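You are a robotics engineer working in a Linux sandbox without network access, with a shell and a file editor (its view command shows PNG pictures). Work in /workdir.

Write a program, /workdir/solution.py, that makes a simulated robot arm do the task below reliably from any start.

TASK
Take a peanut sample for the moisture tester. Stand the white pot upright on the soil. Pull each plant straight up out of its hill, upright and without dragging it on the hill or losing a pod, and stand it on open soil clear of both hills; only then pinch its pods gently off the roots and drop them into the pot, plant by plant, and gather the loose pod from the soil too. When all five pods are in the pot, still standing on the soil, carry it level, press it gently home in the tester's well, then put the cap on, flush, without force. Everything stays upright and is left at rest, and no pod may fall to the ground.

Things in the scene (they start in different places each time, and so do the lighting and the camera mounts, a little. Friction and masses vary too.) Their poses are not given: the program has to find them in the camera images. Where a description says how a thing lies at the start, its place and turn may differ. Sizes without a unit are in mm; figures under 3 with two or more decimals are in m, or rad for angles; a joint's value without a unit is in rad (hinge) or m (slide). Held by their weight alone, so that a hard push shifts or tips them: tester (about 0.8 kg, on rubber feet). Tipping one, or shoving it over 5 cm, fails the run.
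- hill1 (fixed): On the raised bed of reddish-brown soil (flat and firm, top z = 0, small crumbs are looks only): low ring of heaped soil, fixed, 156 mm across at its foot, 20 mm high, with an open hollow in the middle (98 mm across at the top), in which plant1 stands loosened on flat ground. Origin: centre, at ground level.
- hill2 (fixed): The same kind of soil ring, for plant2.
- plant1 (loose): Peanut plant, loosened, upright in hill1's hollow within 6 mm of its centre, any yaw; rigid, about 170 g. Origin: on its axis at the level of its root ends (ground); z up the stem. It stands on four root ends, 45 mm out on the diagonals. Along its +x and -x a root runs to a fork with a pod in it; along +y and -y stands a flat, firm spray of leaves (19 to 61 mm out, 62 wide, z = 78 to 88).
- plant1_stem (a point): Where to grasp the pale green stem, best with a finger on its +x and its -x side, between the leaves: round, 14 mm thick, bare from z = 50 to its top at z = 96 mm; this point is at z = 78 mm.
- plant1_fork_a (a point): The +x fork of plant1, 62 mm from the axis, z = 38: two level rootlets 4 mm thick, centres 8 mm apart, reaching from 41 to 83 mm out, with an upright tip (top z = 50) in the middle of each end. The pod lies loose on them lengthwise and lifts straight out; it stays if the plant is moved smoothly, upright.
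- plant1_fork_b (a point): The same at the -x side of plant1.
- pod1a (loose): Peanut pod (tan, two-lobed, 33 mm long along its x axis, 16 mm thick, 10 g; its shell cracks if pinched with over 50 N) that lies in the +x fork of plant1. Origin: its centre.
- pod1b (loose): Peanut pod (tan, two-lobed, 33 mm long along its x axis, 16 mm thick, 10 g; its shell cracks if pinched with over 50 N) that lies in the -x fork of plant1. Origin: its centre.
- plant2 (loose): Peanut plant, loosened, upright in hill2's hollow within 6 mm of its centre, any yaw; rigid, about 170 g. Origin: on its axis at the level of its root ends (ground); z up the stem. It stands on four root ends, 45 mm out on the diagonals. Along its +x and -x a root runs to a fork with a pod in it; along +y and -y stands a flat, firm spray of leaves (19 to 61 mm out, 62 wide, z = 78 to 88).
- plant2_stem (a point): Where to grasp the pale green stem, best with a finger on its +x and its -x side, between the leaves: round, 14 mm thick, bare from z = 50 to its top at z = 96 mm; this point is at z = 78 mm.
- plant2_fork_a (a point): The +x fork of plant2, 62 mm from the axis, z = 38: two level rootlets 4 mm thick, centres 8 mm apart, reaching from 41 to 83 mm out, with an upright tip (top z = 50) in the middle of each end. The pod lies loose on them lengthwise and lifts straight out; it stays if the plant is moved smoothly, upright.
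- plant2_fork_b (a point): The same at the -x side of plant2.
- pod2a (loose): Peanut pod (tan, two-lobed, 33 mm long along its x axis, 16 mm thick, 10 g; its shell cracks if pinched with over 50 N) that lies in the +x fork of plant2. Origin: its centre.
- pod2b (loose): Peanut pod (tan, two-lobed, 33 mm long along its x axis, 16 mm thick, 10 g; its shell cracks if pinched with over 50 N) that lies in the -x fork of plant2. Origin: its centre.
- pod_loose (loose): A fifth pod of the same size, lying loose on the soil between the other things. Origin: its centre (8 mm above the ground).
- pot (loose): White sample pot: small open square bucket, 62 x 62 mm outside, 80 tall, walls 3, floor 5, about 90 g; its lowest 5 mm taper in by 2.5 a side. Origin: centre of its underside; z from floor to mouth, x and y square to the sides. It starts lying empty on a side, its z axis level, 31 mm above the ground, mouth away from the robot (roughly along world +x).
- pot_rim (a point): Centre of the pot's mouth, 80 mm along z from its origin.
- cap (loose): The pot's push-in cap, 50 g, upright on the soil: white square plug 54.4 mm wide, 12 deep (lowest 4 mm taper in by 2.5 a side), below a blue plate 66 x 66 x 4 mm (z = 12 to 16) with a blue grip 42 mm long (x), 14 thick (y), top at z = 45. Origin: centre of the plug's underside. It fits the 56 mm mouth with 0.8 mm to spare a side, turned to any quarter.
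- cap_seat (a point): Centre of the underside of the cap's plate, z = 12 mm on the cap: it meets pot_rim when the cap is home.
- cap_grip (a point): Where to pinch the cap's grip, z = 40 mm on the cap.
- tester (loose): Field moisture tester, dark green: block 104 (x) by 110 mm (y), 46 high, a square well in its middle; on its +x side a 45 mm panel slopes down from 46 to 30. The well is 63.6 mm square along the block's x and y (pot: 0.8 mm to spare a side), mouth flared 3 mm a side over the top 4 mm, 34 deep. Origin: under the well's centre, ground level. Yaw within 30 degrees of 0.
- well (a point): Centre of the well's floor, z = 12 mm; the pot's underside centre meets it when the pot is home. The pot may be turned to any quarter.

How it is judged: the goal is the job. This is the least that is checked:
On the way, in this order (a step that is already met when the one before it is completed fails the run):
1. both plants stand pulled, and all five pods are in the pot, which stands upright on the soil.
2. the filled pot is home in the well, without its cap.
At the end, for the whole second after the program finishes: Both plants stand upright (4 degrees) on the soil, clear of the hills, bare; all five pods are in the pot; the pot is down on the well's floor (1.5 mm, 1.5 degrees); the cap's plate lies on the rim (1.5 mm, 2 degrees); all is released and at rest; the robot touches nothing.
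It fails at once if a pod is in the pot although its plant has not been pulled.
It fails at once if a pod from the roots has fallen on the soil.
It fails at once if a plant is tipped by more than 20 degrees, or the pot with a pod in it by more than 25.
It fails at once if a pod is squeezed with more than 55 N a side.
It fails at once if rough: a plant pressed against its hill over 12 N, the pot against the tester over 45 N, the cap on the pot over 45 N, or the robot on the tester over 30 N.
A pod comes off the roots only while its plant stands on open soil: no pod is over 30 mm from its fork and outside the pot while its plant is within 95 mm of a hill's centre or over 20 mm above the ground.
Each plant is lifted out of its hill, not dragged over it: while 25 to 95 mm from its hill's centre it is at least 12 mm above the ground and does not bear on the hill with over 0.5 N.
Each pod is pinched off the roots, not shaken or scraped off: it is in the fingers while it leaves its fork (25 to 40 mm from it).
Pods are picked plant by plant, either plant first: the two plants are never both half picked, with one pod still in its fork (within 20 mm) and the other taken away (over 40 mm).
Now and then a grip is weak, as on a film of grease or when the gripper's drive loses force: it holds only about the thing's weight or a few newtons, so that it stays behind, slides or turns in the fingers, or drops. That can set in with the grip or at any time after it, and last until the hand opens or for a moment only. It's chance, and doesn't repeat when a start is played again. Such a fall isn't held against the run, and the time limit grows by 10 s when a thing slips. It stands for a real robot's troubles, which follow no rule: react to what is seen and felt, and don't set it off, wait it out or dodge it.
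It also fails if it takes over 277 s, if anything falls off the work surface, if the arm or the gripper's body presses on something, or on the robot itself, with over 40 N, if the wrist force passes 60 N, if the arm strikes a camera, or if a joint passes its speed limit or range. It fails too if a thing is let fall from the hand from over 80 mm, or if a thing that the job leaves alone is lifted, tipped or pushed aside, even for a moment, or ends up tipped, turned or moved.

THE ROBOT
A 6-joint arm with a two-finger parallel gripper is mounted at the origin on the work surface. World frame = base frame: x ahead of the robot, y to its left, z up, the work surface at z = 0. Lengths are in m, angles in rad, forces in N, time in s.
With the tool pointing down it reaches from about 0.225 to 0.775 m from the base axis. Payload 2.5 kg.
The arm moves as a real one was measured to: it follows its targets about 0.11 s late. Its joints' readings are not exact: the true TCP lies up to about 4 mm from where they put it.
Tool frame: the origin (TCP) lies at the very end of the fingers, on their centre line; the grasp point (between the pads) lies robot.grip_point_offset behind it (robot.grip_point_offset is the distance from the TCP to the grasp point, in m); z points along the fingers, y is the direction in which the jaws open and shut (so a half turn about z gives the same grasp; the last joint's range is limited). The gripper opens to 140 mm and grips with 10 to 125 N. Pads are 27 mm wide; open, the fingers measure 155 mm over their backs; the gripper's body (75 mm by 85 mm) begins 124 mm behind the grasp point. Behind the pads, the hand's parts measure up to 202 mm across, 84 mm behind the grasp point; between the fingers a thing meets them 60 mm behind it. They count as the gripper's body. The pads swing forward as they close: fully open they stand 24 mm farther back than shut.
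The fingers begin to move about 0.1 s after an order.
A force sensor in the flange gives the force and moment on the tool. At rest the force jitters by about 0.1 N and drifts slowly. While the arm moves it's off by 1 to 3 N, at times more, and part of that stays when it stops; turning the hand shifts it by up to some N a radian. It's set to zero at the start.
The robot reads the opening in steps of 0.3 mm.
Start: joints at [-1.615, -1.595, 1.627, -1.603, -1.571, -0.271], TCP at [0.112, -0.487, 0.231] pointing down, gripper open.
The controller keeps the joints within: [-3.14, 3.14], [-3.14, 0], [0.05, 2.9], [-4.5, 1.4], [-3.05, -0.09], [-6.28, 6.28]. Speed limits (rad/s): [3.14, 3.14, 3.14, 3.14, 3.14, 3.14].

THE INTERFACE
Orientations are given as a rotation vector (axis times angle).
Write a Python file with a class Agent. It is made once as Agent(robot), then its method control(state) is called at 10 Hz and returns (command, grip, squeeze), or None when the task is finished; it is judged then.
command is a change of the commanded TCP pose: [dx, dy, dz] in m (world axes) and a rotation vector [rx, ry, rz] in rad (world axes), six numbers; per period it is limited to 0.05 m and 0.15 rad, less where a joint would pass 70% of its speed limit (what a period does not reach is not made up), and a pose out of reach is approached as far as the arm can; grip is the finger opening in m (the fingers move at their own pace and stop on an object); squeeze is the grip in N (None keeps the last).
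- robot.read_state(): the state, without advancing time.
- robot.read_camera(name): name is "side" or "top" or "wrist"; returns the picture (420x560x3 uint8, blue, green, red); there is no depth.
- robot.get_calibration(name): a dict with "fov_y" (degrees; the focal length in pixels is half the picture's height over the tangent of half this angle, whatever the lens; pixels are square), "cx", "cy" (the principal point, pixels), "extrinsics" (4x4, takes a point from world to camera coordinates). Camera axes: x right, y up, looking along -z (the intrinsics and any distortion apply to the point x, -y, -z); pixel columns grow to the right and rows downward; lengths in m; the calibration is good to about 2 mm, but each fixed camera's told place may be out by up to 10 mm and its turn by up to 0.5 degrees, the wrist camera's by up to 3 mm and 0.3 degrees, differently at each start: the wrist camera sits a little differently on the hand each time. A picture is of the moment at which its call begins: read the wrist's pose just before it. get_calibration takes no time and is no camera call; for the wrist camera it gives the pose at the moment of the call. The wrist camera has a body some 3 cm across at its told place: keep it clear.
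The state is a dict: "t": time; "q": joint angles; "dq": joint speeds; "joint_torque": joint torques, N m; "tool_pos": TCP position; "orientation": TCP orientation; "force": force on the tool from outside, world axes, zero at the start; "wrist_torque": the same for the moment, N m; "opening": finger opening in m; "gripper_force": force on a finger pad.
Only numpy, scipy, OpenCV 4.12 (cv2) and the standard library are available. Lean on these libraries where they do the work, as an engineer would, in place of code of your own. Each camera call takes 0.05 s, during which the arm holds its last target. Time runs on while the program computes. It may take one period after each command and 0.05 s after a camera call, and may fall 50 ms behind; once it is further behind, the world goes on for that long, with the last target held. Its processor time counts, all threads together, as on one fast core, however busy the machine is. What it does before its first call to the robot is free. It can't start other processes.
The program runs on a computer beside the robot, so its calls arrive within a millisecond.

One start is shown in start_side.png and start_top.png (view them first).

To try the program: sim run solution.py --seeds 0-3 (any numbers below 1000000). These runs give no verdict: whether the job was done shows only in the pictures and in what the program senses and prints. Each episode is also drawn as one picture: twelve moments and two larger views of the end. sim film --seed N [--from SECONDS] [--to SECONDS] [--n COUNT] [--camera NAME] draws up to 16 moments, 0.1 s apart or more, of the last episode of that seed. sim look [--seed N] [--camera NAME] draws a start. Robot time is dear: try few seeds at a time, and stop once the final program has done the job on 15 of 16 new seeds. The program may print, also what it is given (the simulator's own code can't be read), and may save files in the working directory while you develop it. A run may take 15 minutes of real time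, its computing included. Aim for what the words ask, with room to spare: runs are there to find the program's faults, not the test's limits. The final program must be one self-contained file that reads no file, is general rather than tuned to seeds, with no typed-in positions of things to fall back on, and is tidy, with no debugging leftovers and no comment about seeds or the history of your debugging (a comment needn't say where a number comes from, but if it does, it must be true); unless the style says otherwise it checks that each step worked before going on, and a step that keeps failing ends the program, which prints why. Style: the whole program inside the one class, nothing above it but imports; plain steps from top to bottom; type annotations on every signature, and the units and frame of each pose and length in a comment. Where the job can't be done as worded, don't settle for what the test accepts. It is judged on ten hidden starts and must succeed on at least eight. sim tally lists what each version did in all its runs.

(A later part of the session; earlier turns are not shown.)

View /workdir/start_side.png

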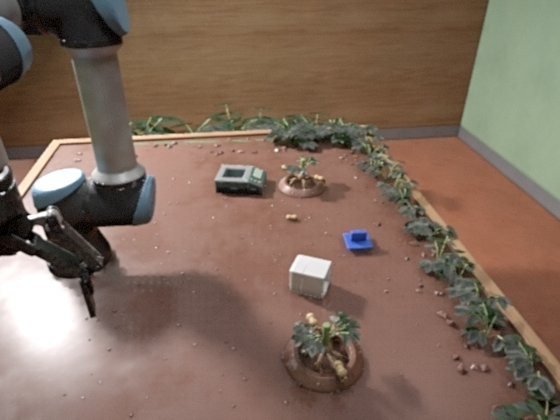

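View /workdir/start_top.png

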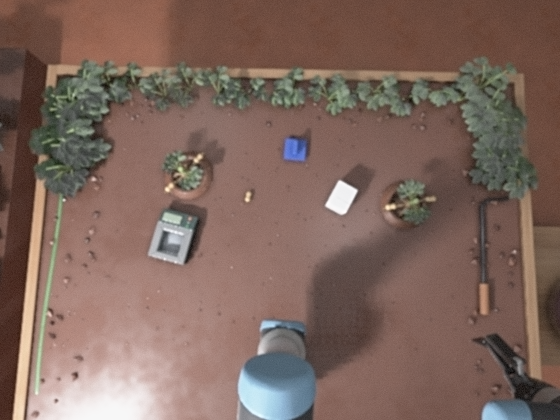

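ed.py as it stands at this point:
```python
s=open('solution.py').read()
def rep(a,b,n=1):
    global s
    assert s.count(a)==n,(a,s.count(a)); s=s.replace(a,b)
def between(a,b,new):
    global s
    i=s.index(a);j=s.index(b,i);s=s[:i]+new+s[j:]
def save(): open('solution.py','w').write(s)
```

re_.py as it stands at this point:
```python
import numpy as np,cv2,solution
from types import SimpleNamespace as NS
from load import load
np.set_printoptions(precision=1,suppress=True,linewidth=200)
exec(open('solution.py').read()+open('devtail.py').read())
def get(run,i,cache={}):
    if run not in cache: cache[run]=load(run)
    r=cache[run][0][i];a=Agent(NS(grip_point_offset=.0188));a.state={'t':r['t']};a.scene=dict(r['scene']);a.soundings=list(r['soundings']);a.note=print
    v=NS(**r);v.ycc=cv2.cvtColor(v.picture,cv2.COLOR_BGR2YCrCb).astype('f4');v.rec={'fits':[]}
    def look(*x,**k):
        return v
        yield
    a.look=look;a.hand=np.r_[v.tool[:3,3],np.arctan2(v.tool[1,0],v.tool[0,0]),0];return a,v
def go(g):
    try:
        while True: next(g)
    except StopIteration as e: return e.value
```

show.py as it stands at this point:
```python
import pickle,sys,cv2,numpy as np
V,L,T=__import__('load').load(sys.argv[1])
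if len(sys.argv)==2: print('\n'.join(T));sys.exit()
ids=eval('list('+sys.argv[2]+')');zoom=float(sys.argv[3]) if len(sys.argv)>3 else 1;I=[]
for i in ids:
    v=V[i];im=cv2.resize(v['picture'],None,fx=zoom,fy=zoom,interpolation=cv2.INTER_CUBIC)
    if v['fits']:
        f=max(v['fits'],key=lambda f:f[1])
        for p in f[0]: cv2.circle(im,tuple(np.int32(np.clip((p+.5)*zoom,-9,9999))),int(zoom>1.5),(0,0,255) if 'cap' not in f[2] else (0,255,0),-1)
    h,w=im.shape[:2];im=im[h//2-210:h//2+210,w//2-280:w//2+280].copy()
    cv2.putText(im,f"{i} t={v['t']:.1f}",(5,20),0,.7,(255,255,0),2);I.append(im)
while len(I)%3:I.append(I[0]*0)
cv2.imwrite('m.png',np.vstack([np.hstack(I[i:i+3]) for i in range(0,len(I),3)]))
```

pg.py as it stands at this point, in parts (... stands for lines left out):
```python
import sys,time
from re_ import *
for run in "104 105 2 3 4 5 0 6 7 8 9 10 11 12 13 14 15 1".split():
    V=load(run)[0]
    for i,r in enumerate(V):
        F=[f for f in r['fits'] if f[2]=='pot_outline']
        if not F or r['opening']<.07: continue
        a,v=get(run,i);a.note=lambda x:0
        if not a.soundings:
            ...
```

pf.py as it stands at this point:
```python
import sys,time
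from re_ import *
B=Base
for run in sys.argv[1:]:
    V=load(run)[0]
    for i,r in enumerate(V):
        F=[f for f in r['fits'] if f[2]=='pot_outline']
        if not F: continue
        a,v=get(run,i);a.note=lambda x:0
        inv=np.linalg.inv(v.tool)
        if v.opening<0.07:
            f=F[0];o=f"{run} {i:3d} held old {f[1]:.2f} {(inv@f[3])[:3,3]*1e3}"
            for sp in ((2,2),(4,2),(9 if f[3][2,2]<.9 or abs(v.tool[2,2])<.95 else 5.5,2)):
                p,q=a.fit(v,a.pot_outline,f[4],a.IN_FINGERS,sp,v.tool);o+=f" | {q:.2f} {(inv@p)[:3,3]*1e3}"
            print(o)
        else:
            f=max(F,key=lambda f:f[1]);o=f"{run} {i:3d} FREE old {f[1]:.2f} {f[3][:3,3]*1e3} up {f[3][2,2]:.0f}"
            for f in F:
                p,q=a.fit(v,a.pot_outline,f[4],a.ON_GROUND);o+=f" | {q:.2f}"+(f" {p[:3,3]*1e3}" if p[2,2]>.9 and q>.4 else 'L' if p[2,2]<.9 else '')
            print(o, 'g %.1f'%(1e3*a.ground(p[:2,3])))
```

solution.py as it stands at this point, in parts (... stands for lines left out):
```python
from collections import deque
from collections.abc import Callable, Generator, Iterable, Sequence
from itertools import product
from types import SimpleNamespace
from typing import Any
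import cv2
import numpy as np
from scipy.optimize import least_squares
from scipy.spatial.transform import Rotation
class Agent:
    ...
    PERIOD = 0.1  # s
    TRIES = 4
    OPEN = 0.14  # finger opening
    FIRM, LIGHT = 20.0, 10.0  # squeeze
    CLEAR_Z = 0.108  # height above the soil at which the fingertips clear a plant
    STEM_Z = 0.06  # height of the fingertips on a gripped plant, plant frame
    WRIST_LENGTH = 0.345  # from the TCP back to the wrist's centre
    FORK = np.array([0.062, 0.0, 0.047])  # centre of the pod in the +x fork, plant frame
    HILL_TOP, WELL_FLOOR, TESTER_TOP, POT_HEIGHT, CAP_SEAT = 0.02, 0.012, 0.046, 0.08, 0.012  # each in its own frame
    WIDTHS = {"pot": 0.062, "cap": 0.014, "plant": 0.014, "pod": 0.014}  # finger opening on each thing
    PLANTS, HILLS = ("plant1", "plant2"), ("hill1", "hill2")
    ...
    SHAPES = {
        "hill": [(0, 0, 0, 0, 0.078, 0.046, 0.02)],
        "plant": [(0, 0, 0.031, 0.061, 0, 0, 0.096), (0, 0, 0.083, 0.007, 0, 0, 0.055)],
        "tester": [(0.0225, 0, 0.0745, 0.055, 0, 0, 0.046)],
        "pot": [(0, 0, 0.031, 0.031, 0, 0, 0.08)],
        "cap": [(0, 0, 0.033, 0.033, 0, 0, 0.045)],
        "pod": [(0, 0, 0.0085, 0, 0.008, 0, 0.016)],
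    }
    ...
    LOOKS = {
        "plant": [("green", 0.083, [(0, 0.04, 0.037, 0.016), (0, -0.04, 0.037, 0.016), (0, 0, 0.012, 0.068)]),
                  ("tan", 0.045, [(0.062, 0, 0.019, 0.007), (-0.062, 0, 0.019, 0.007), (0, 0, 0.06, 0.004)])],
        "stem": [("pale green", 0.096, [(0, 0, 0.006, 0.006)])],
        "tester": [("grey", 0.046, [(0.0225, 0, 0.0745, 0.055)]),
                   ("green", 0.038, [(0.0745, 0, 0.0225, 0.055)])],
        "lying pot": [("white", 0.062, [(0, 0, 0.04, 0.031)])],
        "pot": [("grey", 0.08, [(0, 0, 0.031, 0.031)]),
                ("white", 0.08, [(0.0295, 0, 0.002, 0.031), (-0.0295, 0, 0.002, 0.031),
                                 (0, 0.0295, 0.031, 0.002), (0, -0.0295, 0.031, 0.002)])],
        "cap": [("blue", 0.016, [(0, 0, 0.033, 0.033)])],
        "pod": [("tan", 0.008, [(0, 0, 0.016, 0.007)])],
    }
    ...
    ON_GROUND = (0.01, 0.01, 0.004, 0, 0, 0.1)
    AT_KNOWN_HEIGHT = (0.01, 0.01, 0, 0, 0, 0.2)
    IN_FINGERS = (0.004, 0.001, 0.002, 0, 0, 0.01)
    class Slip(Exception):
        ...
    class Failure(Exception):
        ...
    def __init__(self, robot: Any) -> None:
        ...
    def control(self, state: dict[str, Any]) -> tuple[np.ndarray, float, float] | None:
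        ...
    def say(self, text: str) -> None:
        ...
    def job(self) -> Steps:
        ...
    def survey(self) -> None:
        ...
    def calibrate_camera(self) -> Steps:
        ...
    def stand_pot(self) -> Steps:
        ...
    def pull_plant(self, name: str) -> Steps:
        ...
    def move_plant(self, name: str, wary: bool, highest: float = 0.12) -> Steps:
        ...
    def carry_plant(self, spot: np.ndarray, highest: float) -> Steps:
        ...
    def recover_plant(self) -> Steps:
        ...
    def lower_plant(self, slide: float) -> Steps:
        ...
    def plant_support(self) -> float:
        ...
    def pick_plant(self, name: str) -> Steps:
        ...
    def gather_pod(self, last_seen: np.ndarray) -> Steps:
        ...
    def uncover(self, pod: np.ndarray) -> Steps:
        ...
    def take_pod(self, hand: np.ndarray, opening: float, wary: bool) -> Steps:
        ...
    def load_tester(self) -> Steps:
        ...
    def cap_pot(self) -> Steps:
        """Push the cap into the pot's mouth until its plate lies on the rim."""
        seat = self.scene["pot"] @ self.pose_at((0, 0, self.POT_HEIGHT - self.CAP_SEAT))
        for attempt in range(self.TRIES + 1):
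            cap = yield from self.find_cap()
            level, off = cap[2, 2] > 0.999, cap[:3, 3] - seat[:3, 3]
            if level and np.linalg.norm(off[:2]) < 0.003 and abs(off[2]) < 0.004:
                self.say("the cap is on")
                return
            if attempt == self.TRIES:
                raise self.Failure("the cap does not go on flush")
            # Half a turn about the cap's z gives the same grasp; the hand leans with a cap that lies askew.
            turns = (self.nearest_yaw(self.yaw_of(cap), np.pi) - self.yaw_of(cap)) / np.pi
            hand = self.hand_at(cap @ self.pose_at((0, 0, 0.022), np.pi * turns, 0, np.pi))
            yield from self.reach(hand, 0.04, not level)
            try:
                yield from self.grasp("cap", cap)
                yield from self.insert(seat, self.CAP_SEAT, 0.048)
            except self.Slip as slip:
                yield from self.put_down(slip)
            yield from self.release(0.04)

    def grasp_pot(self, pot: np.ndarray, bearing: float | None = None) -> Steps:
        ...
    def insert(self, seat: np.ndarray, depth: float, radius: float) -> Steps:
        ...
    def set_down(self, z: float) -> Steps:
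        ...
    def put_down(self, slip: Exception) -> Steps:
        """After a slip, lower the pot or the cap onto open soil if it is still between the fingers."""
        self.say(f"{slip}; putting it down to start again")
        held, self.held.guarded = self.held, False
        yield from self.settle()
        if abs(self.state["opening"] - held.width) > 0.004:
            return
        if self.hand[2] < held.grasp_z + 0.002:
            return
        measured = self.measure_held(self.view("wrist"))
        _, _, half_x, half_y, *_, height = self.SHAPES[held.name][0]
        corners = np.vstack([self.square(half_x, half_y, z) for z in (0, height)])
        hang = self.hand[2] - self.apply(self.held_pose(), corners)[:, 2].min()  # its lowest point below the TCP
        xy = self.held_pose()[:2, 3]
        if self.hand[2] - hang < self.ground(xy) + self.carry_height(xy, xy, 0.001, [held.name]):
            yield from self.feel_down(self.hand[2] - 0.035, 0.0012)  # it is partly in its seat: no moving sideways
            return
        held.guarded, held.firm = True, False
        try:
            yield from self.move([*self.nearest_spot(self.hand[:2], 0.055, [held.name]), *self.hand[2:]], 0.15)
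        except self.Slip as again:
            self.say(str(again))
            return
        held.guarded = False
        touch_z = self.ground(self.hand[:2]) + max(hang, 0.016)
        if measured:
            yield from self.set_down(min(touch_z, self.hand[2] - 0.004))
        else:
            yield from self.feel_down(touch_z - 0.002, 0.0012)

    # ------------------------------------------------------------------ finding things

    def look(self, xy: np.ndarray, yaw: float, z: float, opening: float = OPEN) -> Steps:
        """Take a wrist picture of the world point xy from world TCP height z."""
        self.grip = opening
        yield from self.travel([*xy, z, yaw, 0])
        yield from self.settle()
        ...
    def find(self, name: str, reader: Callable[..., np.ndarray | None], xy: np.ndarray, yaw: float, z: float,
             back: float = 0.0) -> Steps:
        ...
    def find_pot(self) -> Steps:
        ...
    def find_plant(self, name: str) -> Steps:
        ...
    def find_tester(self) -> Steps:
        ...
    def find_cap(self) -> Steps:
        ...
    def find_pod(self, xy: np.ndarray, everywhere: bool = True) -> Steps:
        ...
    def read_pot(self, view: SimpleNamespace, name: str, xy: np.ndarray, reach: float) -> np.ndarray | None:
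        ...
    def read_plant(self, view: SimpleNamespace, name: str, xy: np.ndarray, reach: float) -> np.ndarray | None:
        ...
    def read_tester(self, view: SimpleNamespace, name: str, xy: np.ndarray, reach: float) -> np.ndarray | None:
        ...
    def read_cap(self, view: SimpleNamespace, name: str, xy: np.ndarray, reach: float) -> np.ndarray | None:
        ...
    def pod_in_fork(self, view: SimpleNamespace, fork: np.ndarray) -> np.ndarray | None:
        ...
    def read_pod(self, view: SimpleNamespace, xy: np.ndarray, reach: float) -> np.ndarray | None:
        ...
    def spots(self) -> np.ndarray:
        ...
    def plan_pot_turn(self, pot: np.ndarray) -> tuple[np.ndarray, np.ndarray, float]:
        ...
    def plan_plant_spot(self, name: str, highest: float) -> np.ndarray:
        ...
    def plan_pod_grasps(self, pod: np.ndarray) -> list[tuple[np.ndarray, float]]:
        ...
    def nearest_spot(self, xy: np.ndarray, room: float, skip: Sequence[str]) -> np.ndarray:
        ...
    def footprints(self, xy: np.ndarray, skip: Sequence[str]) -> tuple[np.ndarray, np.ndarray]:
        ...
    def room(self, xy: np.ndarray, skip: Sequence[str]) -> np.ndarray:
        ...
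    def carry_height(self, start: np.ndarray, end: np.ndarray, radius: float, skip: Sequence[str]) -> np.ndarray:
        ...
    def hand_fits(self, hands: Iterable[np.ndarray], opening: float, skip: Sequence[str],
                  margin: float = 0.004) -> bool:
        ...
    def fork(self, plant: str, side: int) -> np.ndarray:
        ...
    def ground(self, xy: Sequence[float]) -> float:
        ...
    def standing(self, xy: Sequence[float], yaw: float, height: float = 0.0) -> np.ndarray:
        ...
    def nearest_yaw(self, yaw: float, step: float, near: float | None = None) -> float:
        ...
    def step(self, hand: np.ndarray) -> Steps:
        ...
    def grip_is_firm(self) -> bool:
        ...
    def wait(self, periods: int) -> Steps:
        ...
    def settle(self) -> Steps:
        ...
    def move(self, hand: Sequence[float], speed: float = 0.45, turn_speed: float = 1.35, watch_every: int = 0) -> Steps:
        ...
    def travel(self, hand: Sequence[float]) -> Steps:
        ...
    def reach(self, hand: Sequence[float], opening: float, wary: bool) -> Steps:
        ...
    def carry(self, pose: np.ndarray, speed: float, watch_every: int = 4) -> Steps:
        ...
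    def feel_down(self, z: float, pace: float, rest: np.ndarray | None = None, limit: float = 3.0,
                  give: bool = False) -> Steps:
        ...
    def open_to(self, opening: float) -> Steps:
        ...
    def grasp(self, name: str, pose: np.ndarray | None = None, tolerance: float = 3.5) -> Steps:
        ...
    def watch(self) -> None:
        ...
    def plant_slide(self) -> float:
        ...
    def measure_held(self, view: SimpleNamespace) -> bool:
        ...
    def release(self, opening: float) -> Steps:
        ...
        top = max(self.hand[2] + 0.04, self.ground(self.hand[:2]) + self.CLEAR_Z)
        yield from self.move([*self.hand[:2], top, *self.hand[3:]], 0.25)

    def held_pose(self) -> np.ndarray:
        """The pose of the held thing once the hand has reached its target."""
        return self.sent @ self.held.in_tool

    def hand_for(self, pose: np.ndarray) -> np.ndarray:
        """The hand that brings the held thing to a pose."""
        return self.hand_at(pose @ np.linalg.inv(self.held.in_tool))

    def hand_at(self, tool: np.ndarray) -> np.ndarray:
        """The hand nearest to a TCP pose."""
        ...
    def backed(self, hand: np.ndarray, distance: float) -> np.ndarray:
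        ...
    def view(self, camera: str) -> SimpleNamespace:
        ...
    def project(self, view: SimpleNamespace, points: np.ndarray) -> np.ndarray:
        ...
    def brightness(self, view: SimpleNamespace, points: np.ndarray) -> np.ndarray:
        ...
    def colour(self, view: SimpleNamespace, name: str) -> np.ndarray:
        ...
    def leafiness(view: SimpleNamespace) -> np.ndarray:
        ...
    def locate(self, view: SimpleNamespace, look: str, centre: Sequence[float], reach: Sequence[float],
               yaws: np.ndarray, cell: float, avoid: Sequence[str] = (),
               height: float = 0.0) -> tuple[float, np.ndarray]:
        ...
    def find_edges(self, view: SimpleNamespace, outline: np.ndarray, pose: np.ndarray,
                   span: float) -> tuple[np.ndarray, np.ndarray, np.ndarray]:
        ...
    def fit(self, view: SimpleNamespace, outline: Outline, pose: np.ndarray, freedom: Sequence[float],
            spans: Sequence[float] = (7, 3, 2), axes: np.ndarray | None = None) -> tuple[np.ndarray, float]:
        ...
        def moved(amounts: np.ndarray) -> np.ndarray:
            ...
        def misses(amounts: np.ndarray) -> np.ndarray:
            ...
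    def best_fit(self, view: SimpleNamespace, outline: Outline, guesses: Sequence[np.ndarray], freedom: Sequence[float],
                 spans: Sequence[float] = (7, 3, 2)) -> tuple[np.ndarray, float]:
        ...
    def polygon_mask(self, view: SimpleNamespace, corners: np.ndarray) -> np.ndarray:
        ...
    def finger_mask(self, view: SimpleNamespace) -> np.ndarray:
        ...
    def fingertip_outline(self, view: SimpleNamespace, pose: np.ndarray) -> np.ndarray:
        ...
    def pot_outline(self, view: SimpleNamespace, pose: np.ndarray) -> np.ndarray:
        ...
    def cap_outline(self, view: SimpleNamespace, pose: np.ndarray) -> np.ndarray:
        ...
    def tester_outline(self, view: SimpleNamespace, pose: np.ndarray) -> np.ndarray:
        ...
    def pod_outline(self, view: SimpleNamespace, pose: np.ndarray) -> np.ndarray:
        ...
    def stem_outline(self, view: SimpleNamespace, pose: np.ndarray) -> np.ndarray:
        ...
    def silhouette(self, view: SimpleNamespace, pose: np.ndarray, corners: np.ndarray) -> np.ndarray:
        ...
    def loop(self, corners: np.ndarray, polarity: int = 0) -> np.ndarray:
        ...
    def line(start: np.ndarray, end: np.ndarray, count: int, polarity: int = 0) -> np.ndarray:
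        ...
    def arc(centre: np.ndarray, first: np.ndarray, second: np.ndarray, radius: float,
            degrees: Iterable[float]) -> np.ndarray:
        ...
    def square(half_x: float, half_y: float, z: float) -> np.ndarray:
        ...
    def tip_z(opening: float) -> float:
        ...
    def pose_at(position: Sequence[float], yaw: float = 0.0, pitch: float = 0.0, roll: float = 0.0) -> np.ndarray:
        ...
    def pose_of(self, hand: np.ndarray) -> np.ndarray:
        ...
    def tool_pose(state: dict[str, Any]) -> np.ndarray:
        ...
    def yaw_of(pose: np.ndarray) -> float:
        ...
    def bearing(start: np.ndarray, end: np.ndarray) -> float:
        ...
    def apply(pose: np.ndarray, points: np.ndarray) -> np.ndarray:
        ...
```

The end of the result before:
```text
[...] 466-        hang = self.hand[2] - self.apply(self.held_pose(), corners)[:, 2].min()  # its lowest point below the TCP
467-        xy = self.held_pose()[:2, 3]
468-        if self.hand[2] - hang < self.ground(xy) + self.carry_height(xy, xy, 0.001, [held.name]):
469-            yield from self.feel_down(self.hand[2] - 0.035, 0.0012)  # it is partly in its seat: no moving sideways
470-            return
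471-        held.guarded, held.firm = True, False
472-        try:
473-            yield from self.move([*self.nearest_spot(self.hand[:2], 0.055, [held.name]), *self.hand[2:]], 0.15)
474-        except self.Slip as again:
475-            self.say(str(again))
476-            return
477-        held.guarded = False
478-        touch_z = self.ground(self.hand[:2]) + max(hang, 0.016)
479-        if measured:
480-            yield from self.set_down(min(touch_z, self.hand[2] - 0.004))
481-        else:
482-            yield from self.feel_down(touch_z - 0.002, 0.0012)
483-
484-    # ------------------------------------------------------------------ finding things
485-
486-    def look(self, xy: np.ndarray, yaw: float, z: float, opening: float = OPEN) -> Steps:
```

```bash
cd /workdir && cat > e3.py <<'P'
from ed import *
between('''        if abs(self.state["opening"] - held.width) > 0.004:
            return
        if self.hand[2] < held.grasp_z''','''    # ------------------------------------------------------------------ finding''','''        if not self.still_held() or self.hand[2] < held.grasp_z + 0.002:
            return
        measured = self.measure_held(self.view("wrist"))
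        xy, spot = self.held_pose()[:2, 3], self.nearest_spot(self.hand[:2], 0.055, [held.name])
        if self.held_height() < self.carry_height(xy, xy, 0.001, [held.name]):
            return  # it is partly in its seat, which a move to the side would drag along
        if np.linalg.norm(spot - self.hand[:2]) > 0.001:
            held.guarded, held.firm = True, False
            try:
                yield from self.move([*spot, *self.hand[2:]], 0.15)
            except self.Slip as again:
                self.say(str(again))
            held.guarded = False
            yield from self.settle()
            if not self.still_held():
                return
            measured = self.measure_held(self.view("wrist")) and self.room(self.hand[:2], [held.name]) > 0.05
        touch_z = max(self.hand[2] - self.held_height(), self.ground(self.hand[:2]) + 0.016)
        if measured:
            yield from self.set_down(min(touch_z, self.hand[2] - 0.004))
        else:
            yield from self.feel_down(touch_z - 0.002, 0.0012)

''')
rep('''    def hand_for(self''','''    def held_height(self) -> float:
        """The height above the soil of the lowest corner of the held pot or cap."""
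        _, _, half_x, half_y, *_, height = self.SHAPES[self.held.name][0]
        corners = np.vstack([self.square(half_x, half_y, z) for z in (0, height)])
        return float(self.apply(self.held_pose(), corners)[:, 2].min() - self.ground(self.hand[:2]))

    def still_held(self) -> bool:
        """Whether the fingers still stand as far apart as when they gripped."""
        return abs(self.state["opening"] - self.held.width) < 0.004

    def hand_for(self''')
save()
P
python3 e3.py; python3 pf.py 104 105 2 3 4 5 9 13 14 15 | grep held | awk '{print}' | cut -c1-140 | head -150
cat > pr.py <<'P'
from re_ import *
for run in "104 105 2 3 4 5 0 6 7 8 9 10 11 12 13 14 15 1".split():
    V,L,T=load(run)
    for i,r in enumerate(V):
        F=[f for f in r['fits'] if f[2]=='pot_outline']
        if not F or r['opening']<.07: continue
        a,v=get(run,i);a.note=lambda x:0
        old=max(F,key=lambda f:f[1]);p=a.read_pot(v,'pot',v.tool[:2,3],.07)
        if p is None or np.abs(p[:3,3]-old[3][:3,3]).max()>.003: print(run,i,old[1],old[3][:3,3]*1e3,old[3][:3,2],None if p is None else (p[:3,3]*1e3,p[:3,2]))
P
python3 pr.py; for r in 1 2 3 4 5 9 13 14 15; do python3 show.py $r | grep -B8 "the cap is on" | grep "fit cap"|head -3;python3 show.py $r | grep "fit tester"; done
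```

```text
104   5 held old 0.81 [-34.8  -0.9   8.4] | 0.72 [-32.2   0.1   4.4] | 0.74 [-32.2   0.1   4.3] | 0.74 [-32.2   0.1   4.3]
104   6 held old 0.72 [-34.7  -0.8   8.3] | 0.45 [-34.5  -0.8   8. ] | 0.62 [-32.2   0.    4.4] | 0.60 [-32.    0.1   4.1]
104   7 held old 0.76 [-35.3  -1.9   9.3] | 0.40 [-34.1  -1.    7.3] | 0.70 [-33.1   0.3   5.6] | 0.75 [-32.9   0.2   5.4]
104   8 held old 1.00 [-32.7   0.1   4.8] | 0.55 [-35.1  -0.9   9. ] | 0.83 [-32.4   0.1   4.4] | 0.85 [-32.4   0.1   4.3]
104   9 held old 1.00 [-32.5   0.1   4.5] | 0.62 [-32.6   0.2   4.7] | 0.63 [-32.6   0.2   4.6] | 0.65 [-32.2   0.2   4.2]
104  10 held old 0.92 [-32.3   0.1   4. ] | 0.86 [-32.8   0.    4.8] | 0.87 [-32.8   0.    4.7] | 0.87 [-32.8   0.    4.7]
104  11 held old 0.94 [-32.4  -0.    4.5] | 0.83 [-32.8  -0.    5.1] | 0.85 [-32.8  -0.    5.1] | 0.86 [-32.8  -0.    5.1]
104  15 held old 0.84 [ 0.6 -0.  44.7] | 0.86 [ 0.3  0.  45.7] | 0.86 [ 0.3  0.  45.7] | 0.88 [ 0.3  0.  45.7]
104  16 held old 0.78 [-0.8  0.5 53.1] | 0.89 [ 0.3  0.  45.7] | 0.89 [ 0.3  0.  45.7] | 0.88 [ 0.3  0.  45.7]
104  17 held old 0.87 [ 0.5  0.  45. ] | 0.90 [ 0.3  0.1 45.7] | 0.90 [ 0.3  0.1 45.7] | 0.89 [ 0.3  0.1 45.7]
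104  19 held old 0.75 [-2.2 -0.2 48.1] | 0.40 [-2.8 -0.2 51.8] | 0.88 [ 5.3  0.  30.1] | 0.84 [ 5.7  0.1 29.4]
104  20 held old 0.76 [-4.3  0.4 51.7] | 0.41 [-2.9 -0.8 52.1] | 0.51 [-2.7 -1.2 43.5] | 0.90 [ 5.6  0.1 29.6]
104  21 held old 0.76 [-4.2 -0.6 51.6] | 0.40 [-2.8 -0.3 51.7] | 0.32 [-2.9 -0.1 44.3] | 0.31 [ 2.9  0.1 34.2]
104  22 held old 0.76 [-4.3  0.2 51.6] | 0.38 [-2.8  1.2 51.7] | 0.59 [-2.7  0.5 43.5] | 0.90 [ 5.5  0.1 29.7]
104  23 held old 0.72 [ 2.3 -1.2 44.1] | 0.45 [-1.3  0.6 44.7] | 0.52 [-3.6  0.5 48.6] | 0.53 [ 3.7 -0.8 36.1]
104  24 held old 0.59 [-5.1 -1.  56.6] | 0.46 [-1.5  0.3 45. ] | 0.49 [-3.6  0.6 48.5] | 0.54 [ 3.7 -1.  36. ]
104  26 held old 0.94 [-0.4  0.2 45.3] | 0.94 [-0.5  0.1 45.8] | 0.94 [-0.5  0.1 45.8] | 0.94 [-0.5  0.1 45.8]
104  27 held old 0.94 [-0.3  0.2 45.2] | 0.95 [-0.4  0.1 45.7] | 0.95 [-0.4  0.1 45.7] | 0.95 [-0.4  0.1 45.7]
104  28 held old 0.87 [-0.2  0.2 45. ] | 0.91 [-0.5  0.  45.7] | 0.91 [-0.5  0.  45.7] | 0.90 [-0.5  0.  45.8]
104  29 held old 0.86 [-0.1  0.  45.1] | 0.90 [-0.4  0.1 45.8] | 0.90 [-0.4  0.1 45.8] | 0.91 [-0.4  0.1 45.8]
104  31 held old 0.84 [-1.  -0.  36.6] | 0.09 [-1.   0.  47.1] | 0.11 [-0.1  0.9 44.2] | 0.08 [ 1.1  1.6 42.6]
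104  32 held old 0.89 [-1.5 -0.3 37. ] | 0.26 [-1.7 -0.2 39.4] | 0.45 [-5.3  1.7 45.4] | 0.92 [-1.6 -0.4 32.1]
104  33 held old 0.93 [-1.8 -0.2 37.6] | 0.81 [-1.2 -0.4 31.6] | 0.69 [-1.4 -0.3 32.2] | 0.85 [-1.2 -0.4 31.3]
104  34 held old 0.93 [-1.8 -0.2 37.7] | 0.86 [-1.3 -0.3 31.6] | 0.82 [-1.3 -0.3 31.9] | 0.85 [-1.3 -0.3 31.5]
105   5 held old 0.77 [-35.   0.   8.] | 0.72 [-32.5  -0.    4.2] | 0.71 [-32.5  -0.    4.2] | 0.72 [-32.5  -0.1   4.2]
105   6 held old 0.58 [-34.8   0.1   8. ] | 0.73 [-33.3   1.2   5.7] | 0.70 [-33.2   1.2   5.4] | 0.67 [-33.1   1.2   5.3]
105   7 held old 0.83 [-36.1  -0.4  10. ] | 0.65 [-33.3   1.2   5.4] | 0.63 [-33.2   1.2   5.3] | 0.62 [-33.2   1.1   5.4]
105   8 held old 0.99 [-33.1   0.4   4.8] | 0.84 [-32.8   0.    4.5] | 0.82 [-32.8   0.    4.5] | 0.81 [-32.9   0.2   4.5]
105   9 held old 0.98 [-32.9   0.2   4.8] | 0.85 [-33.2  -0.    5.3] | 0.84 [-33.2  -0.    5.3] | 0.84 [-33.2   0.    5.3]
105  10 held old 0.96 [-32.9  -0.2   4.6] | 0.88 [-33.2  -0.1   5.1] | 0.88 [-33.2  -0.1   5.1] | 0.88 [-33.2  -0.1   5.1]
105  14 held old 0.64 [-1.   0.9 47.4] | 0.66 [ 0.9  0.  44.4] | 0.64 [ 0.9  0.  44.4] | 0.64 [ 0.9  0.  44.4]
105  15 held old 0.92 [ 0.3  0.1 45.2] | 0.83 [ 0.3  0.1 45.5] | 0.81 [ 0.4  0.1 45.2] | 0.80 [ 0.5  0.1 45.2]
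105  16 held old 0.97 [ 0.3  0.  45. ] | 0.83 [ 0.4  0.1 45.3] | 0.86 [ 0.6  0.  45. ] | 0.84 [ 0.6  0.  45. ]
105  17 held old 0.95 [ 0.3  0.  45. ] | 0.84 [ 0.4  0.1 45.3] | 0.84 [ 0.5  0.  45.1] | 0.85 [ 0.5  0.  45.1]
105  18 held old 0.93 [ 0.1  0.2 45.4] | 0.79 [ 0.1  0.2 45.8] | 0.76 [ 0.2  0.2 45.7] | 0.72 [ 0.2  0.2 45.6]
105  19 held old 0.95 [ 0.2  0.  45.2] | 0.82 [ 0.6  0.1 45. ] | 0.82 [ 0.6  0.1 45. ] | 0.82 [ 0.6  0.1 45. ]
105  21 held old 0.30 [-0.9 -0.6 42.3] | 0.17 [-1.1 -0.3 43.9] | 0.21 [-1.1 -0.1 51.3] | 0.22 [-0.8 -0.7 38.9]
105  22 held old 0.89 [-1.2 -0.2 37.5] | 0.26 [-1.  -0.6 40.6] | 0.24 [-1.3 -0.7 39.7] | 0.45 [-3.9 -1.1 44. ]
105  23 held old 0.84 [-0.7 -0.2 36.7] | 0.39 [-1.4 -0.1 42.5] | 0.32 [-1.4 -0.6 39.1] | 0.31 [-1.3 -0.6 38.6]
105  25 held old 0.77 [-2.3  1.2 48.4] | 0.65 [ 0.7 -0.1 43.5] | 0.66 [ 0.8 -0.1 43.5] | 0.66 [ 0.8 -0.1 43.5]
105  26 held old 0.92 [ 0.5 -0.1 43.8] | 0.51 [-1.9  1.6 48.2] | 0.82 [ 0.6 -0.2 43.9] | 0.82 [ 0.6 -0.2 43.9]
105  27 held old 0.92 [-0.2  0.1 45.1] | 0.68 [-0.2  0.1 45.3] | 0.63 [-0.1  0.1 45.1] | 0.65 [-0.1  0.1 45.1]
105  28 held old 0.95 [ 0.2 -0.4 44.1] | 0.83 [ 0.7 -0.2 43.7] | 0.78 [ 0.7 -0.2 43.7] | 0.75 [ 0.6 -0.2 43.8]
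105  30 held old 1.00 [-0.6 -0.1 45.9] | 0.82 [-0.4 -0.2 46.1] | 0.80 [-0.4 -0.2 46.1] | 0.81 [-0.4 -0.2 46.2]
105  31 held old 1.00 [-0.8 -0.  46.3] | 0.85 [-0.4 -0.2 46.4] | 0.83 [-0.4 -0.2 46.4] | 0.83 [-0.4 -0.2 46.4]
105  32 held old 0.89 [-1.  -0.1 46.7] | 0.71 [-0.6 -0.2 46.7] | 0.73 [-0.6 -0.2 46.7] | 0.73 [-0.6 -0.2 46.7]
105  33 held old 0.86 [-1.  -0.3 46.7] | 0.71 [-0.6 -0.2 46.6] | 0.71 [-0.6 -0.3 46.7] | 0.72 [-0.6 -0.3 46.7]
2   5 held old 0.98 [-32.9  -0.5   5.9] | 0.74 [-32.4  -0.4   5.4] | 0.74 [-32.4  -0.4   5.3] | 0.75 [-32.4  -0.4   5.3]
2   6 held old 0.96 [-32.8  -0.6   5.8] | 0.82 [-32.5  -0.5   5.6] | 0.62 [-32.3  -0.3   5.2] | 0.70 [-32.4  -0.5   5.3]
2   7 held old 0.97 [-32.8  -0.6   5.8] | 0.80 [-32.5  -0.5   5.6] | 0.57 [-32.2  -0.5   5.1] | 0.66 [-32.3  -0.5   5.2]
2   8 held old 0.97 [-32.6  -0.    5.9] | 0.66 [-32.9   0.5   6.6] | 0.67 [-32.9   0.5   6.6] | 0.66 [-32.4   0.5   5.9]
2   9 held old 0.98 [-32.6  -0.3   5.5] | 0.85 [-33.   -0.5   6.2] | 0.85 [-33.   -0.5   6.2] | 0.85 [-32.9  -0.5   6.2]
2  10 held old 0.96 [-32.7  -0.4   5.9] | 0.88 [-32.8  -0.6   6.3] | 0.85 [-32.8  -0.6   6.3] | 0.85 [-32.8  -0.6   6.3]
2  62 held old 0.93 [ 0.1  0.  45.9] | 0.93 [ 0.4 -0.2 46. ] | 0.90 [ 0.3 -0.2 46. ] | 0.90 [ 0.3 -0.2 46. ]
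2  63 held old 0.90 [-0.1  0.2 46.3] | 0.86 [ 0.3 -0.1 46.1] | 0.86 [ 0.3 -0.1 46.1] | 0.86 [ 0.3 -0.1 46.1]
2  64 held old 0.91 [-0.1  0.2 46.4] | 0.84 [ 0.3 -0.1 46.1] | 0.85 [ 0.3 -0.1 46.1] | 0.85 [ 0.3 -0.1 46.1]
2  65 held old 0.92 [-0.1  0.1 46.4] | 0.84 [ 0.2 -0.1 46.3] | 0.85 [ 0.2 -0.1 46.3] | 0.85 [ 0.2 -0.1 46.3]
2  66 held old 0.93 [-0.1  0.1 46.4] | 0.84 [ 0.1 -0.1 46.3] | 0.84 [ 0.1 -0.1 46.3] | 0.84 [ 0.1 -0.1 46.3]
2  67 held old 0.91 [-0.2  0.  46.6] | 0.80 [ 0.2 -0.2 46.3] | 0.81 [ 0.2 -0.2 46.3] | 0.81 [ 0.2 -0.2 46.3]
2  68 held old 0.93 [ 0.2 -0.1 45.9] | 0.91 [ 0.3 -0.2 46.1] | 0.91 [ 0.3 -0.2 46.1] | 0.92 [ 0.3 -0.2 46.1]
3   5 held old 0.77 [-34.9  -0.9   8.6] | 0.71 [-32.3  -0.    4.5] | 0.71 [-32.3  -0.    4.5] | 0.68 [-32.3  -0.    4.5]
3   6 held old 1.00 [-32.8   0.1   5.1] | 0.57 [-35.2  -0.9   9.1] | 0.70 [-32.4  -0.1   4.6] | 0.69 [-32.4  -0.1   4.7]
3   7 held old 1.00 [-32.7   0.1   5.1] | 0.46 [-35.   -1.2   8.8] | 0.85 [-32.3   0.1   4.7] | 0.73 [-32.2  -0.1   4.5]
3   8 held old 1.00 [-32.6   0.2   5. ] | 0.72 [-32.7   0.3   5.1] | 0.71 [-32.7   0.3   5.1] | 0.64 [-32.    0.6   4.2]
3   9 held old 0.94 [-32.3  -0.    4.6] | 0.84 [-32.8   0.1   5.4] | 0.85 [-32.8   0.1   5.3] | 0.85 [-32.8   0.1   5.3]
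3  10 held old 0.97 [-32.4   0.    4.5] | 0.87 [-32.7   0.1   5.2] | 0.86 [-32.7   0.1   5.2] | 0.86 [-32.7   0.1   5.2]
3  58 held old 0.92 [ 0.1  0.4 46.4] | 0.73 [ 0.8 -0.1 45.7] | 0.75 [ 0.8 -0.1 45.7] | 0.69 [ 0.8 -0.1 45.7]
3  59 held old 0.91 [ 0.2  0.4 46.3] | 0.84 [ 0.7 -0.  45.8] | 0.83 [ 0.7 -0.  45.8] | 0.84 [ 0.7 -0.  45.8]
3  60 held old 0.89 [ 0.3  0.2 46.1] | 0.83 [ 0.8 -0.  45.7] | 0.83 [ 0.8 -0.  45.7] | 0.83 [ 0.8 -0.  45.7]
3  61 held old 0.96 [ 0.3  0.1 46.1] | 0.87 [ 0.7 -0.1 46. ] | 0.85 [ 0.7 -0.1 45.9] | 0.85 [ 0.7 -0.1 45.9]
3  62 held old 0.96 [ 0.4  0.  46. ] | 0.86 [ 0.7 -0.1 46. ] | 0.84 [ 0.7 -0.1 46. ] | 0.84 [ 0.7 -0.1 46. ]
3  63 held old 0.93 [ 0.3  0.  46.1] | 0.82 [ 0.7 -0.1 45.9] | 0.79 [ 0.7 -0.1 45.9] | 0.79 [ 0.7 -0.1 45.9]
3  64 held old 0.90 [ 0.1  0.3 46.5] | 0.76 [ 0.6 -0.1 46.2] | 0.76 [ 0.6 -0.1 46.2] | 0.76 [ 0.6 -0.1 46.2]
4   5 held old 0.75 [-35.2   0.5   7.5] | 0.71 [-32.7   0.2   3.7] | 0.68 [-32.7   0.2   3.7] | 0.66 [-32.8   0.2   3.8]
4   6 held old 0.68 [-35.1   0.6   7.4] | 0.69 [-33.   -0.    4.2] | 0.70 [-33.   -0.2   4.2] | 0.72 [-32.9  -0.    4.1]
4   7 held old 0.75 [-35.5  -1.8   8.2] | 0.35 [-34.8   0.8   6.8] | 0.58 [-33.4   1.    4.7] | 0.61 [-32.9   0.5   4.1]
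4   8 held old 1.00 [-33.2   0.    4.1] | 0.83 [-33.    0.3   4. ] | 0.83 [-33.    0.2   3.9] | 0.75 [-32.9   0.1   3.9]
4   9 held old 1.00 [-33.1  -0.1   4. ] | 0.87 [-33.4  -0.2   4.6] | 0.87 [-33.4  -0.2   4.6] | 0.87 [-33.4  -0.2   4.6]
4  10 held old 1.00 [-33.   -0.    3.9] | 0.89 [-33.4  -0.    4.5] | 0.89 [-33.4  -0.    4.5] | 0.89 [-33.4  -0.    4.5]
4  60 held old 0.93 [-0.2 -0.4 45.3] | 0.79 [ 0.  -0.4 45.5] | 0.79 [ 0.  -0.4 45.6] | 0.79 [ 0.  -0.4 45.6]
4  61 held old 0.95 [-0.1 -0.4 45.3] | 0.78 [ 0.  -0.4 45.6] | 0.79 [ 0.  -0.4 45.6] | 0.79 [ 0.  -0.4 45.6]
4  62 held old 0.89 [-0.3 -0.4 51.2] | 0.42 [ 0.  -0.2 42.7] | 0.84 [-0.1 -0.3 51.4] | 0.85 [-0.1 -0.3 51.4]
4  64 held old 0.87 [-0.4 -0.4 45.8] | 0.74 [-0.1 -0.4 45.7] | 0.71 [-0.  -0.4 45.7] | 0.72 [-0.  -0.4 45.7]
4  65 held old 0.92 [-0.5 -0.4 46. ] | 0.74 [-0.1 -0.4 45.8] | 0.73 [-0.1 -0.4 45.8] | 0.72 [-0.1 -0.4 45.8]
4  66 held old 0.93 [-0.5 -0.4 46. ] | 0.74 [-0.1 -0.4 45.8] | 0.76 [-0.1 -0.4 45.8] | 0.76 [-0.1 -0.4 45.8]
4  67 held old 0.88 [-0.3 -0.4 45.7] | 0.77 [-0.  -0.4 45.7] | 0.77 [-0.  -0.4 45.7] | 0.77 [-0.  -0.4 45.7]
4  68 held old 0.90 [-0.3 -0.4 45.7] | 0.76 [-0.  -0.4 45.7] | 0.77 [-0.  -0.4 45.7] | 0.77 [-0.  -0.4 45.7]
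4  69 held old 0.87 [-0.2 -0.3 45.6] | 0.81 [-0.1 -0.4 45.8] | 0.80 [-0.1 -0.4 45.8] | 0.80 [-0.1 -0.4 45.8]
5   5 held old 0.72 [-34.9   0.7   7.8] | 0.70 [-32.5  -0.1   4.3] | 0.67 [-32.5  -0.1   4.3] | 0.68 [-32.4  -0.2   4.6]
5   6 held old 0.79 [-36.1   1.2  10. ] | 0.68 [-33.1   0.2   5.1] | 0.66 [-33.1   0.2   5.2] | 0.67 [-33.1   0.3   5.1]
5   7 held old 0.58 [-33.9   2.7   5.4] | 0.61 [-33.6   0.2   6. ] | 0.68 [-32.5  -0.3   4.2] | 0.65 [-32.4  -0.6   4.2]
5   8 held old 1.00 [-33.   -0.1   4.5] | 0.77 [-33.    0.2   4.4] | 0.80 [-32.9   0.3   4.3] | 0.65 [-32.8   0.    4.2]
5   9 held old 1.00 [-32.8  -0.4   4.5] | 0.89 [-33.1  -0.4   5.1] | 0.89 [-33.1  -0.3   5. ] | 0.89 [-33.1  -0.3   5. ]
5  10 held old 0.96 [-32.7  -0.5   4.3] | 0.82 [-33.1  -0.4   5.1] | 0.87 [-33.1  -0.4   5. ] | 0.88 [-33.1  -0.4   5.1]
5  61 held old 0.91 [ 0.5 -0.1 45.3] | 0.87 [ 0.4 -0.2 45.5] | 0.89 [ 0.4 -0.1 45.6] | 0.89 [ 0.4 -0.1 45.6]
5  62 held old 0.91 [ 0.5 -0.1 45.3] | 0.88 [ 0.4 -0.1 45.6] | 0.86 [ 0.4 -0.1 45.6] | 0.88 [ 0.4 -0.1 45.6]
5  63 held old 0.91 [ 0.5 -0.1 45.4] | 0.91 [ 0.4 -0.2 45.6] | 0.89 [ 0.4 -0.2 45.6] | 0.89 [ 0.4 -0.2 45.6]
5  64 held old 0.92 [ 0.5 -0.2 45.4] | 0.93 [ 0.4 -0.2 45.7] | 0.92 [ 0.4 -0.2 45.7] | 0.92 [ 0.4 -0.2 45.7]
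5  65 held old 0.84 [ 0.5 -0.  45.3] | 0.89 [ 0.4 -0.2 45.7] | 0.88 [ 0.4 -0.2 45.7] | 0.89 [ 0.3 -0.2 45.7]
5  66 held old 0.83 [ 0.1 -0.4 46.1] | 0.84 [ 0.1 -0.2 46.2] | 0.84 [ 0.  -0.3 46.2] | 0.83 [ 0.1 -0.2 46.1]
5  67 held old 0.86 [ 0.6 -0.1 45.1] | 0.88 [ 0.3 -0.2 45.8] | 0.88 [ 0.3 -0.2 45.8] | 0.88 [ 0.3 -0.2 45.8]
9   5 held old 0.93 [-33.5  -0.1   6. ] | 0.89 [-33.4   0.1   6. ] | 0.68 [-33.5  -0.1   6.3] | 0.75 [-33.3   0.2   6.1]
9   6 held old 1.00 [-33.3  -0.1   6. ] | 0.80 [-33.6  -0.2   6.7] | 0.77 [-33.5  -0.2   6.8] | 0.76 [-33.3  -0.1   6.4]
9   7 held old 0.99 [-33.4  -0.    6.3] | 0.84 [-33.6  -0.2   6.9] | 0.86 [-33.6  -0.2   6.9] | 0.81 [-33.5  -0.3   6.7]
9   8 held old 0.86 [-33.3  -0.4   5.7] | 0.79 [-33.5  -0.6   6.8] | 0.78 [-33.6  -0.6   6.8] | 0.79 [-33.5  -0.7   6.6]
9   9 held old 0.93 [-33.3  -0.4   5.7] | 0.92 [-33.6  -0.2   6.7] | 0.91 [-33.6  -0.2   6.7] | 0.91 [-33.6  -0.2   6.7]
9  10 held old 1.00 [-33.3  -0.6   5.7] | 0.97 [-33.6  -0.4   6.5] | 0.98 [-33.6  -0.4   6.5] | 0.98 [-33.6  -0.4   6.5]
9  69 held old 0.98 [-0.6 -0.5 45.8] | 0.91 [-0.9 -0.4 46.4] | 0.90 [-0.9 -0.4 46.3] | 0.89 [-0.9 -0.4 46.4]
9  70 held old 1.00 [-0.6 -0.6 45.7] | 0.89 [-0.9 -0.4 46.4] | 0.89 [-0.9 -0.4 46.4] | 0.89 [-0.9 -0.4 46.4]
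9  71 held old 1.00 [-0.6 -0.6 45.7] | 0.90 [-0.9 -0.4 46.4] | 0.90 [-0.9 -0.4 46.4] | 0.90 [-0.9 -0.4 46.4]
9  72 held old 0.91 [-0.7 -0.5 46.2] | 0.89 [-0.9 -0.5 46.4] | 0.89 [-0.9 -0.5 46.5] | 0.89 [-0.9 -0.5 46.4]
9  73 held old 0.95 [-0.7 -0.5 45.6] | 0.88 [-0.9 -0.5 46.2] | 0.88 [-0.9 -0.5 46.2] | 0.87 [-0.9 -0.5 46.2]
9  74 held old 0.91 [-0.8 -0.5 46. ] | 0.90 [-0.8 -0.5 46.1] | 0.91 [-0.9 -0.5 46.1] | 0.91 [-0.8 -0.5 46.1]
9  75 held old 0.40 [-3.2 -0.1 48.2] | 0.26 [-3.4 -0.7 49. ] | 0.24 [-3.4  0.5 49. ] | 0.22 [-5.4  0.1 60. ]
9  77 held old 0.94 [-0.6 -0.4 46.1] | 0.92 [-0.5 -0.4 46.3] | 0.92 [-0.5 -0.4 46.3] | 0.92 [-0.5 -0.4 46.3]
9  78 held old 0.92 [-0.8 -0.5 46.5] | 0.88 [-0.7 -0.4 46.7] | 0.90 [-0.7 -0.4 46.7] | 0.89 [-0.7 -0.4 46.7]
9  79 held old 0.93 [-0.8 -0.4 46.5] | 0.92 [-0.7 -0.4 46.7] | 0.93 [-0.7 -0.4 46.7] | 0.92 [-0.7 -0.4 46.7]
9  80 held old 0.91 [-0.8 -0.5 46.5] | 0.87 [-0.7 -0.4 46.8] | 0.88 [-0.7 -0.4 46.8] | 0.86 [-0.7 -0.4 46.8]
9  81 held old 0.95 [-0.5 -0.4 46. ] | 0.94 [-0.5 -0.5 46.3] | 0.95 [-0.5 -0.5 46.3] | 0.94 [-0.5 -0.5 46.3]
13   5 held old 1.00 [-33.5  -0.1   5.6] | 0.84 [-33.2   0.1   5.2] | 0.85 [-33.2   0.1   5.2] | 0.84 [-33.2   0.1   5.1]
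13   6 held old 0.99 [-33.2  -0.1   5.3] | 0.90 [-33.1  -0.    5.2] | 0.87 [-33.1   0.1   5.2] | 0.76 [-33.1   0.1   5.2]
13   7 held old 1.00 [-33.2  -0.2   5.2] | 0.89 [-33.1   0.1   5.2] | 0.75 [-33.1   0.2   5.2] | 0.74 [-33.   -0.1   5.2]
13   8 held old 0.92 [-33.1  -0.3   4.7] | 0.74 [-33.3  -0.2   5.1] | 0.76 [-33.3  -0.1   5.1] | 0.58 [-33.1  -0.4   4.9]
13   9 held old 0.29 [-33.4   1.    0.1] | 0.11 [-33.3  -1.2   6.9] | 0.21 [-33.4   0.3   0.7] | 0.26 [-33.4   3.3   0.1]
13  10 held old 0.13 [-35.5   0.2   4.4] | 0.05 [-33.1   0.1   5. ] | 0.07 [-33.7  -0.1   1.4] | 0.08 [-34.6  -2.6   2.3]
13  14 held old 0.94 [ 0.1 -0.2 46.3] | 0.82 [ 0.5 -0.3 46.1] | 0.79 [ 0.5 -0.3 46.1] | 0.78 [ 0.5 -0.3 46.1]
13  15 held old 0.99 [ 0.3 -0.3 46. ] | 0.83 [ 0.5 -0.4 46.1] | 0.84 [ 0.5 -0.4 46.1] | 0.85 [ 0.5 -0.4 46.1]
13  16 held old 0.98 [ 0.3 -0.3 45.9] | 0.83 [ 0.5 -0.3 46.1] | 0.83 [ 0.5 -0.3 46.1] | 0.84 [ 0.5 -0.3 46.1]
13  17 held old 0.93 [ 0.1 -0.  46.3] | 0.82 [ 0.5 -0.4 46.1] | 0.82 [ 0.5 -0.4 46.1] | 0.82 [ 0.5 -0.4 46.1]
13  18 held old 0.91 [ 0.1 -0.1 46.2] | 0.83 [ 0.5 -0.3 46.2] | 0.83 [ 0.5 -0.3 46.2] | 0.83 [ 0.5 -0.3 46.2]
13  19 held old 0.92 [ 0.6 -0.2 45.3] | 0.84 [ 0.7 -0.4 45.8] | 0.84 [ 0.7 -0.4 45.8] | 0.84 [ 0.7 -0.4 45.8]
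13  20 held old 0.87 [ 0.6 -0.4 45.3] | 0.85 [ 0.7 -0.4 45.8] | 0.85 [ 0.7 -0.4 45.8] | 0.85 [ 0.7 -0.4 45.8]
13  21 held old 0.84 [ 0.5 -0.3 45.6] | 0.83 [ 0.6 -0.4 46. ] | 0.82 [ 0.6 -0.3 46. ] | 0.82 [ 0.6 -0.4 46. ]
14   5 held old 0.81 [-35.5   1.1   8.7] | 0.83 [-32.8   0.1   4.5] | 0.83 [-32.8   0.1   4.5] | 0.83 [-32.8   0.1   4.5]
14   6 held old 0.77 [-33.2   0.1   5. ] | 0.52 [-35.5   1.    8.8] | 0.74 [-32.8  -0.    4.6] | 0.74 [-32.8  -0.    4.6]
14   7 held old 0.81 [-33.2   0.2   4.9] | 0.49 [-35.6   1.2   8.9] | 0.76 [-32.9  -0.    4.6] | 0.79 [-32.9  -0.    4.6]
14   8 held old 1.00 [-33.2   0.1   4.9] | 0.66 [-33.7   0.3   6. ] | 0.85 [-33.    0.2   4.7] | 0.71 [-32.9  -0.    4.6]
14   9 held old 0.98 [-33.    0.1   4.7] | 0.89 [-33.4   0.1   5.4] | 0.89 [-33.4   0.1   5.4] | 0.89 [-33.4   0.1   5.3]
14  10 held old 0.89 [-33.    0.    4.7] | 0.80 [-33.4   0.1   5.5] | 0.80 [-33.4   0.1   5.4] | 0.79 [-33.4   0.1   5.4]
14  14 held old 0.98 [ 0.1 -0.2 44. ] | 0.81 [ 0.1 -0.3 44.6] | 0.82 [ 0.1 -0.2 44.6] | 0.82 [ 0.1 -0.3 44.6]
14  15 held old 0.97 [-0.1 -0.3 44.4] | 0.85 [ 0.1 -0.3 44.7] | 0.86 [ 0.1 -0.3 44.7] | 0.86 [ 0.1 -0.3 44.7]
14  16 held old 0.97 [ 0.  -0.3 44.3] | 0.93 [ 0.1 -0.3 44.6] | 0.93 [ 0.1 -0.3 44.6] | 0.93 [ 0.1 -0.3 44.6]
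14  17 held old 0.97 [-0.2 -0.3 45.1] | 0.83 [ 0.  -0.2 45.1] | 0.84 [ 0.  -0.2 45.1] | 0.84 [ 0.  -0.2 45.1]
14  18 held old 0.97 [-0.  -0.3 45. ] | 0.84 [ 0.  -0.2 45.2] | 0.84 [ 0.  -0.2 45.1] | 0.84 [ 0.  -0.2 45.1]
14  19 held old 0.95 [-0.  -0.4 45. ] | 0.82 [-0.  -0.3 45.3] | 0.81 [-0.  -0.3 45.3] | 0.82 [-0.  -0.3 45.3]
14  20 held old 0.40 [-3.2 -0.2 43.5] | 0.33 [-2.  -0.4 51. ] | 0.29 [-2.3 -0.1 51.9] | 0.31 [-2.3 -0.2 51.8]
14  21 held old 0.40 [-4.5 -0.1 50.7] | 0.33 [-2.5 -0.  51.9] | 0.33 [-2.2 -0.2 51.4] | 0.37 [-5.4  0.  56.4]
14  23 held old 0.93 [-0.9 -0.5 46.8] | 0.74 [-0.4 -0.3 46.2] | 0.72 [-0.4 -0.3 46.2] | 0.72 [-0.4 -0.3 46.2]
14  24 held old 0.92 [-0.8 -0.5 46.7] | 0.77 [-0.4 -0.3 46.4] | 0.76 [-0.4 -0.3 46.3] | 0.76 [-0.4 -0.3 46.3]
14  25 held old 0.93 [-0.8 -0.5 46.6] | 0.79 [-0.4 -0.3 46.3] | 0.75 [-0.4 -0.3 46.3] | 0.75 [-0.4 -0.3 46.3]
104 18 0.7452830188679245 [292.5 365.1 -16.5] [0. 0. 1.] (array([289.7, 359.5,  -2.2]), array([0., 0., 1.]))
104 30 0.9512195121951219 [433.9 371.   -4.2] [0. 0. 1.] (array([436.4, 369.4,   9.3]), array([0., 0., 1.]))
104 35 0.9512195121951219 [433.7 370.8  -4.3] [0. 0. 1.] (array([436.2, 369.2,   9.3]), array([0., 0., 1.]))
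105 20 0.9512195121951219 [ 561.7 -372.6   -4.3] [0. 0. 1.] (array([ 558.9, -377.7,    9.1]), array([0., 0., 1.]))
12 24 0.3017241379310345 [521.3 224.2   7.7] [-1.   0.2  0. ] None
12 25 0.30392156862745096 [504.  149.5 -18.4] [0. 0. 1.] None
12 26 0.3103448275862069 [501.1 163.2   4.2] [0. 0. 1.] None
 115.9    fit cap q=0.60  [622.1 229.6  10.2] yaw 63.2 z [  0.   0. 100.]
 115.9    fit cap q=0.97  [642.2 210.2  76.9] yaw 63.2 z [  0.   0. 100.]
 115.9    fit cap q=0.97  [642.1 210.2  76.9] yaw 63.2 z [  0.   0. 100.]
  91.8    fit tester q=0.60  [642.1 210.1  -3. ] yaw -26.8 z [  0.   0. 100.]
 110.2    fit cap q=0.62  [590.  215.   11.9] yaw 9.4 z [  0.   0. 100.]
 110.2    fit cap q=0.99  [599.1 224.5  75.9] yaw 9.3 z [  0.   0. 100.]
 110.2    fit cap q=0.99  [599.  224.5  75.9] yaw 9.2 z [  0.   0. 100.]
  83.9    fit tester q=1.00  [598.9 224.8  -3.9] yaw 9.0 z [  0.   0. 100.]
 109.3    fit cap q=0.54  [629.  246.1 -32. ] yaw 68.0 z [  0.   0. 100.]
 109.3    fit cap q=0.79  [624.6 200.8  76.3] yaw 67.7 z [  0.   0. 100.]
 109.3    fit cap q=0.90  [624.6 200.8  76.8] yaw 67.8 z [  0.   0. 100.]
  83.6    fit tester q=0.75  [623.7 201.1  -4.5] yaw -21.9 z [  0.   0. 100.]
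 124.0    fit cap q=0.55  [ 544.9 -388.7   12.9] yaw 2.5 z [  0.   0. 100.]
 124.0    fit cap q=0.85  [ 554.6 -395.2   74.3] yaw 3.2 z [  0.   0. 100.]
 124.0    fit cap q=0.85  [ 554.6 -395.2   74.4] yaw 3.2 z [  0.   0. 100.]
  93.4    fit tester q=0.99  [ 554.  -395.6   -5.1] yaw 3.0 z [  0.   0. 100.]
 115.6    fit cap q=0.52  [590.3 200.2 -30.1] yaw 28.9 z [  0.   0. 100.]
 115.6    fit cap q=0.94  [609.7 197.4  75.6] yaw 28.9 z [  0.   0. 100.]
 115.6    fit cap q=0.94  [609.7 197.4  75.6] yaw 28.9 z [  0.   0. 100.]
  88.4    fit tester q=0.77  [609.3 197.3  -3.1] yaw 28.6 z [  0.   0. 100.]
 107.4    fit tester q=1.00  [ 557.3 -358.5   -4.8] yaw -3.4 z [  0.   0. 100.]
  53.6    fit cap q=0.53  [600.7 180.4 -18.5] yaw 27.8 z [  0.   0. 100.]
  53.6    fit cap q=1.00  [608.  198.   75.5] yaw 27.9 z [  0.   0. 100.]
  53.6    fit cap q=0.99  [608.  198.   75.5] yaw 27.9 z [  0.   0. 100.]
  16.2    fit tester q=1.00  [607.4 198.6  -4.4] yaw 27.9 z [  0.   0. 100.]
  16.9    fit tester q=1.00  [637.3 227.3  -4.9] yaw 4.3 z [  0.   0. 100.]
  56.9    fit cap q=0.56  [ 546.8 -400.6    7.5] yaw 27.5 z [  0.   0. 100.]
  56.9    fit cap q=0.88  [ 549.4 -387.3   76.2] yaw 27.2 z [  0.   0. 100.]
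  56.9    fit cap q=0.95  [ 549.4 -387.3   75.8] yaw 27.3 z [  0.   0. 100.]
  24.6    fit tester q=1.00  [ 549.3 -387.4   -4.8] yaw 27.4 z [  0.   0. 100.]
```

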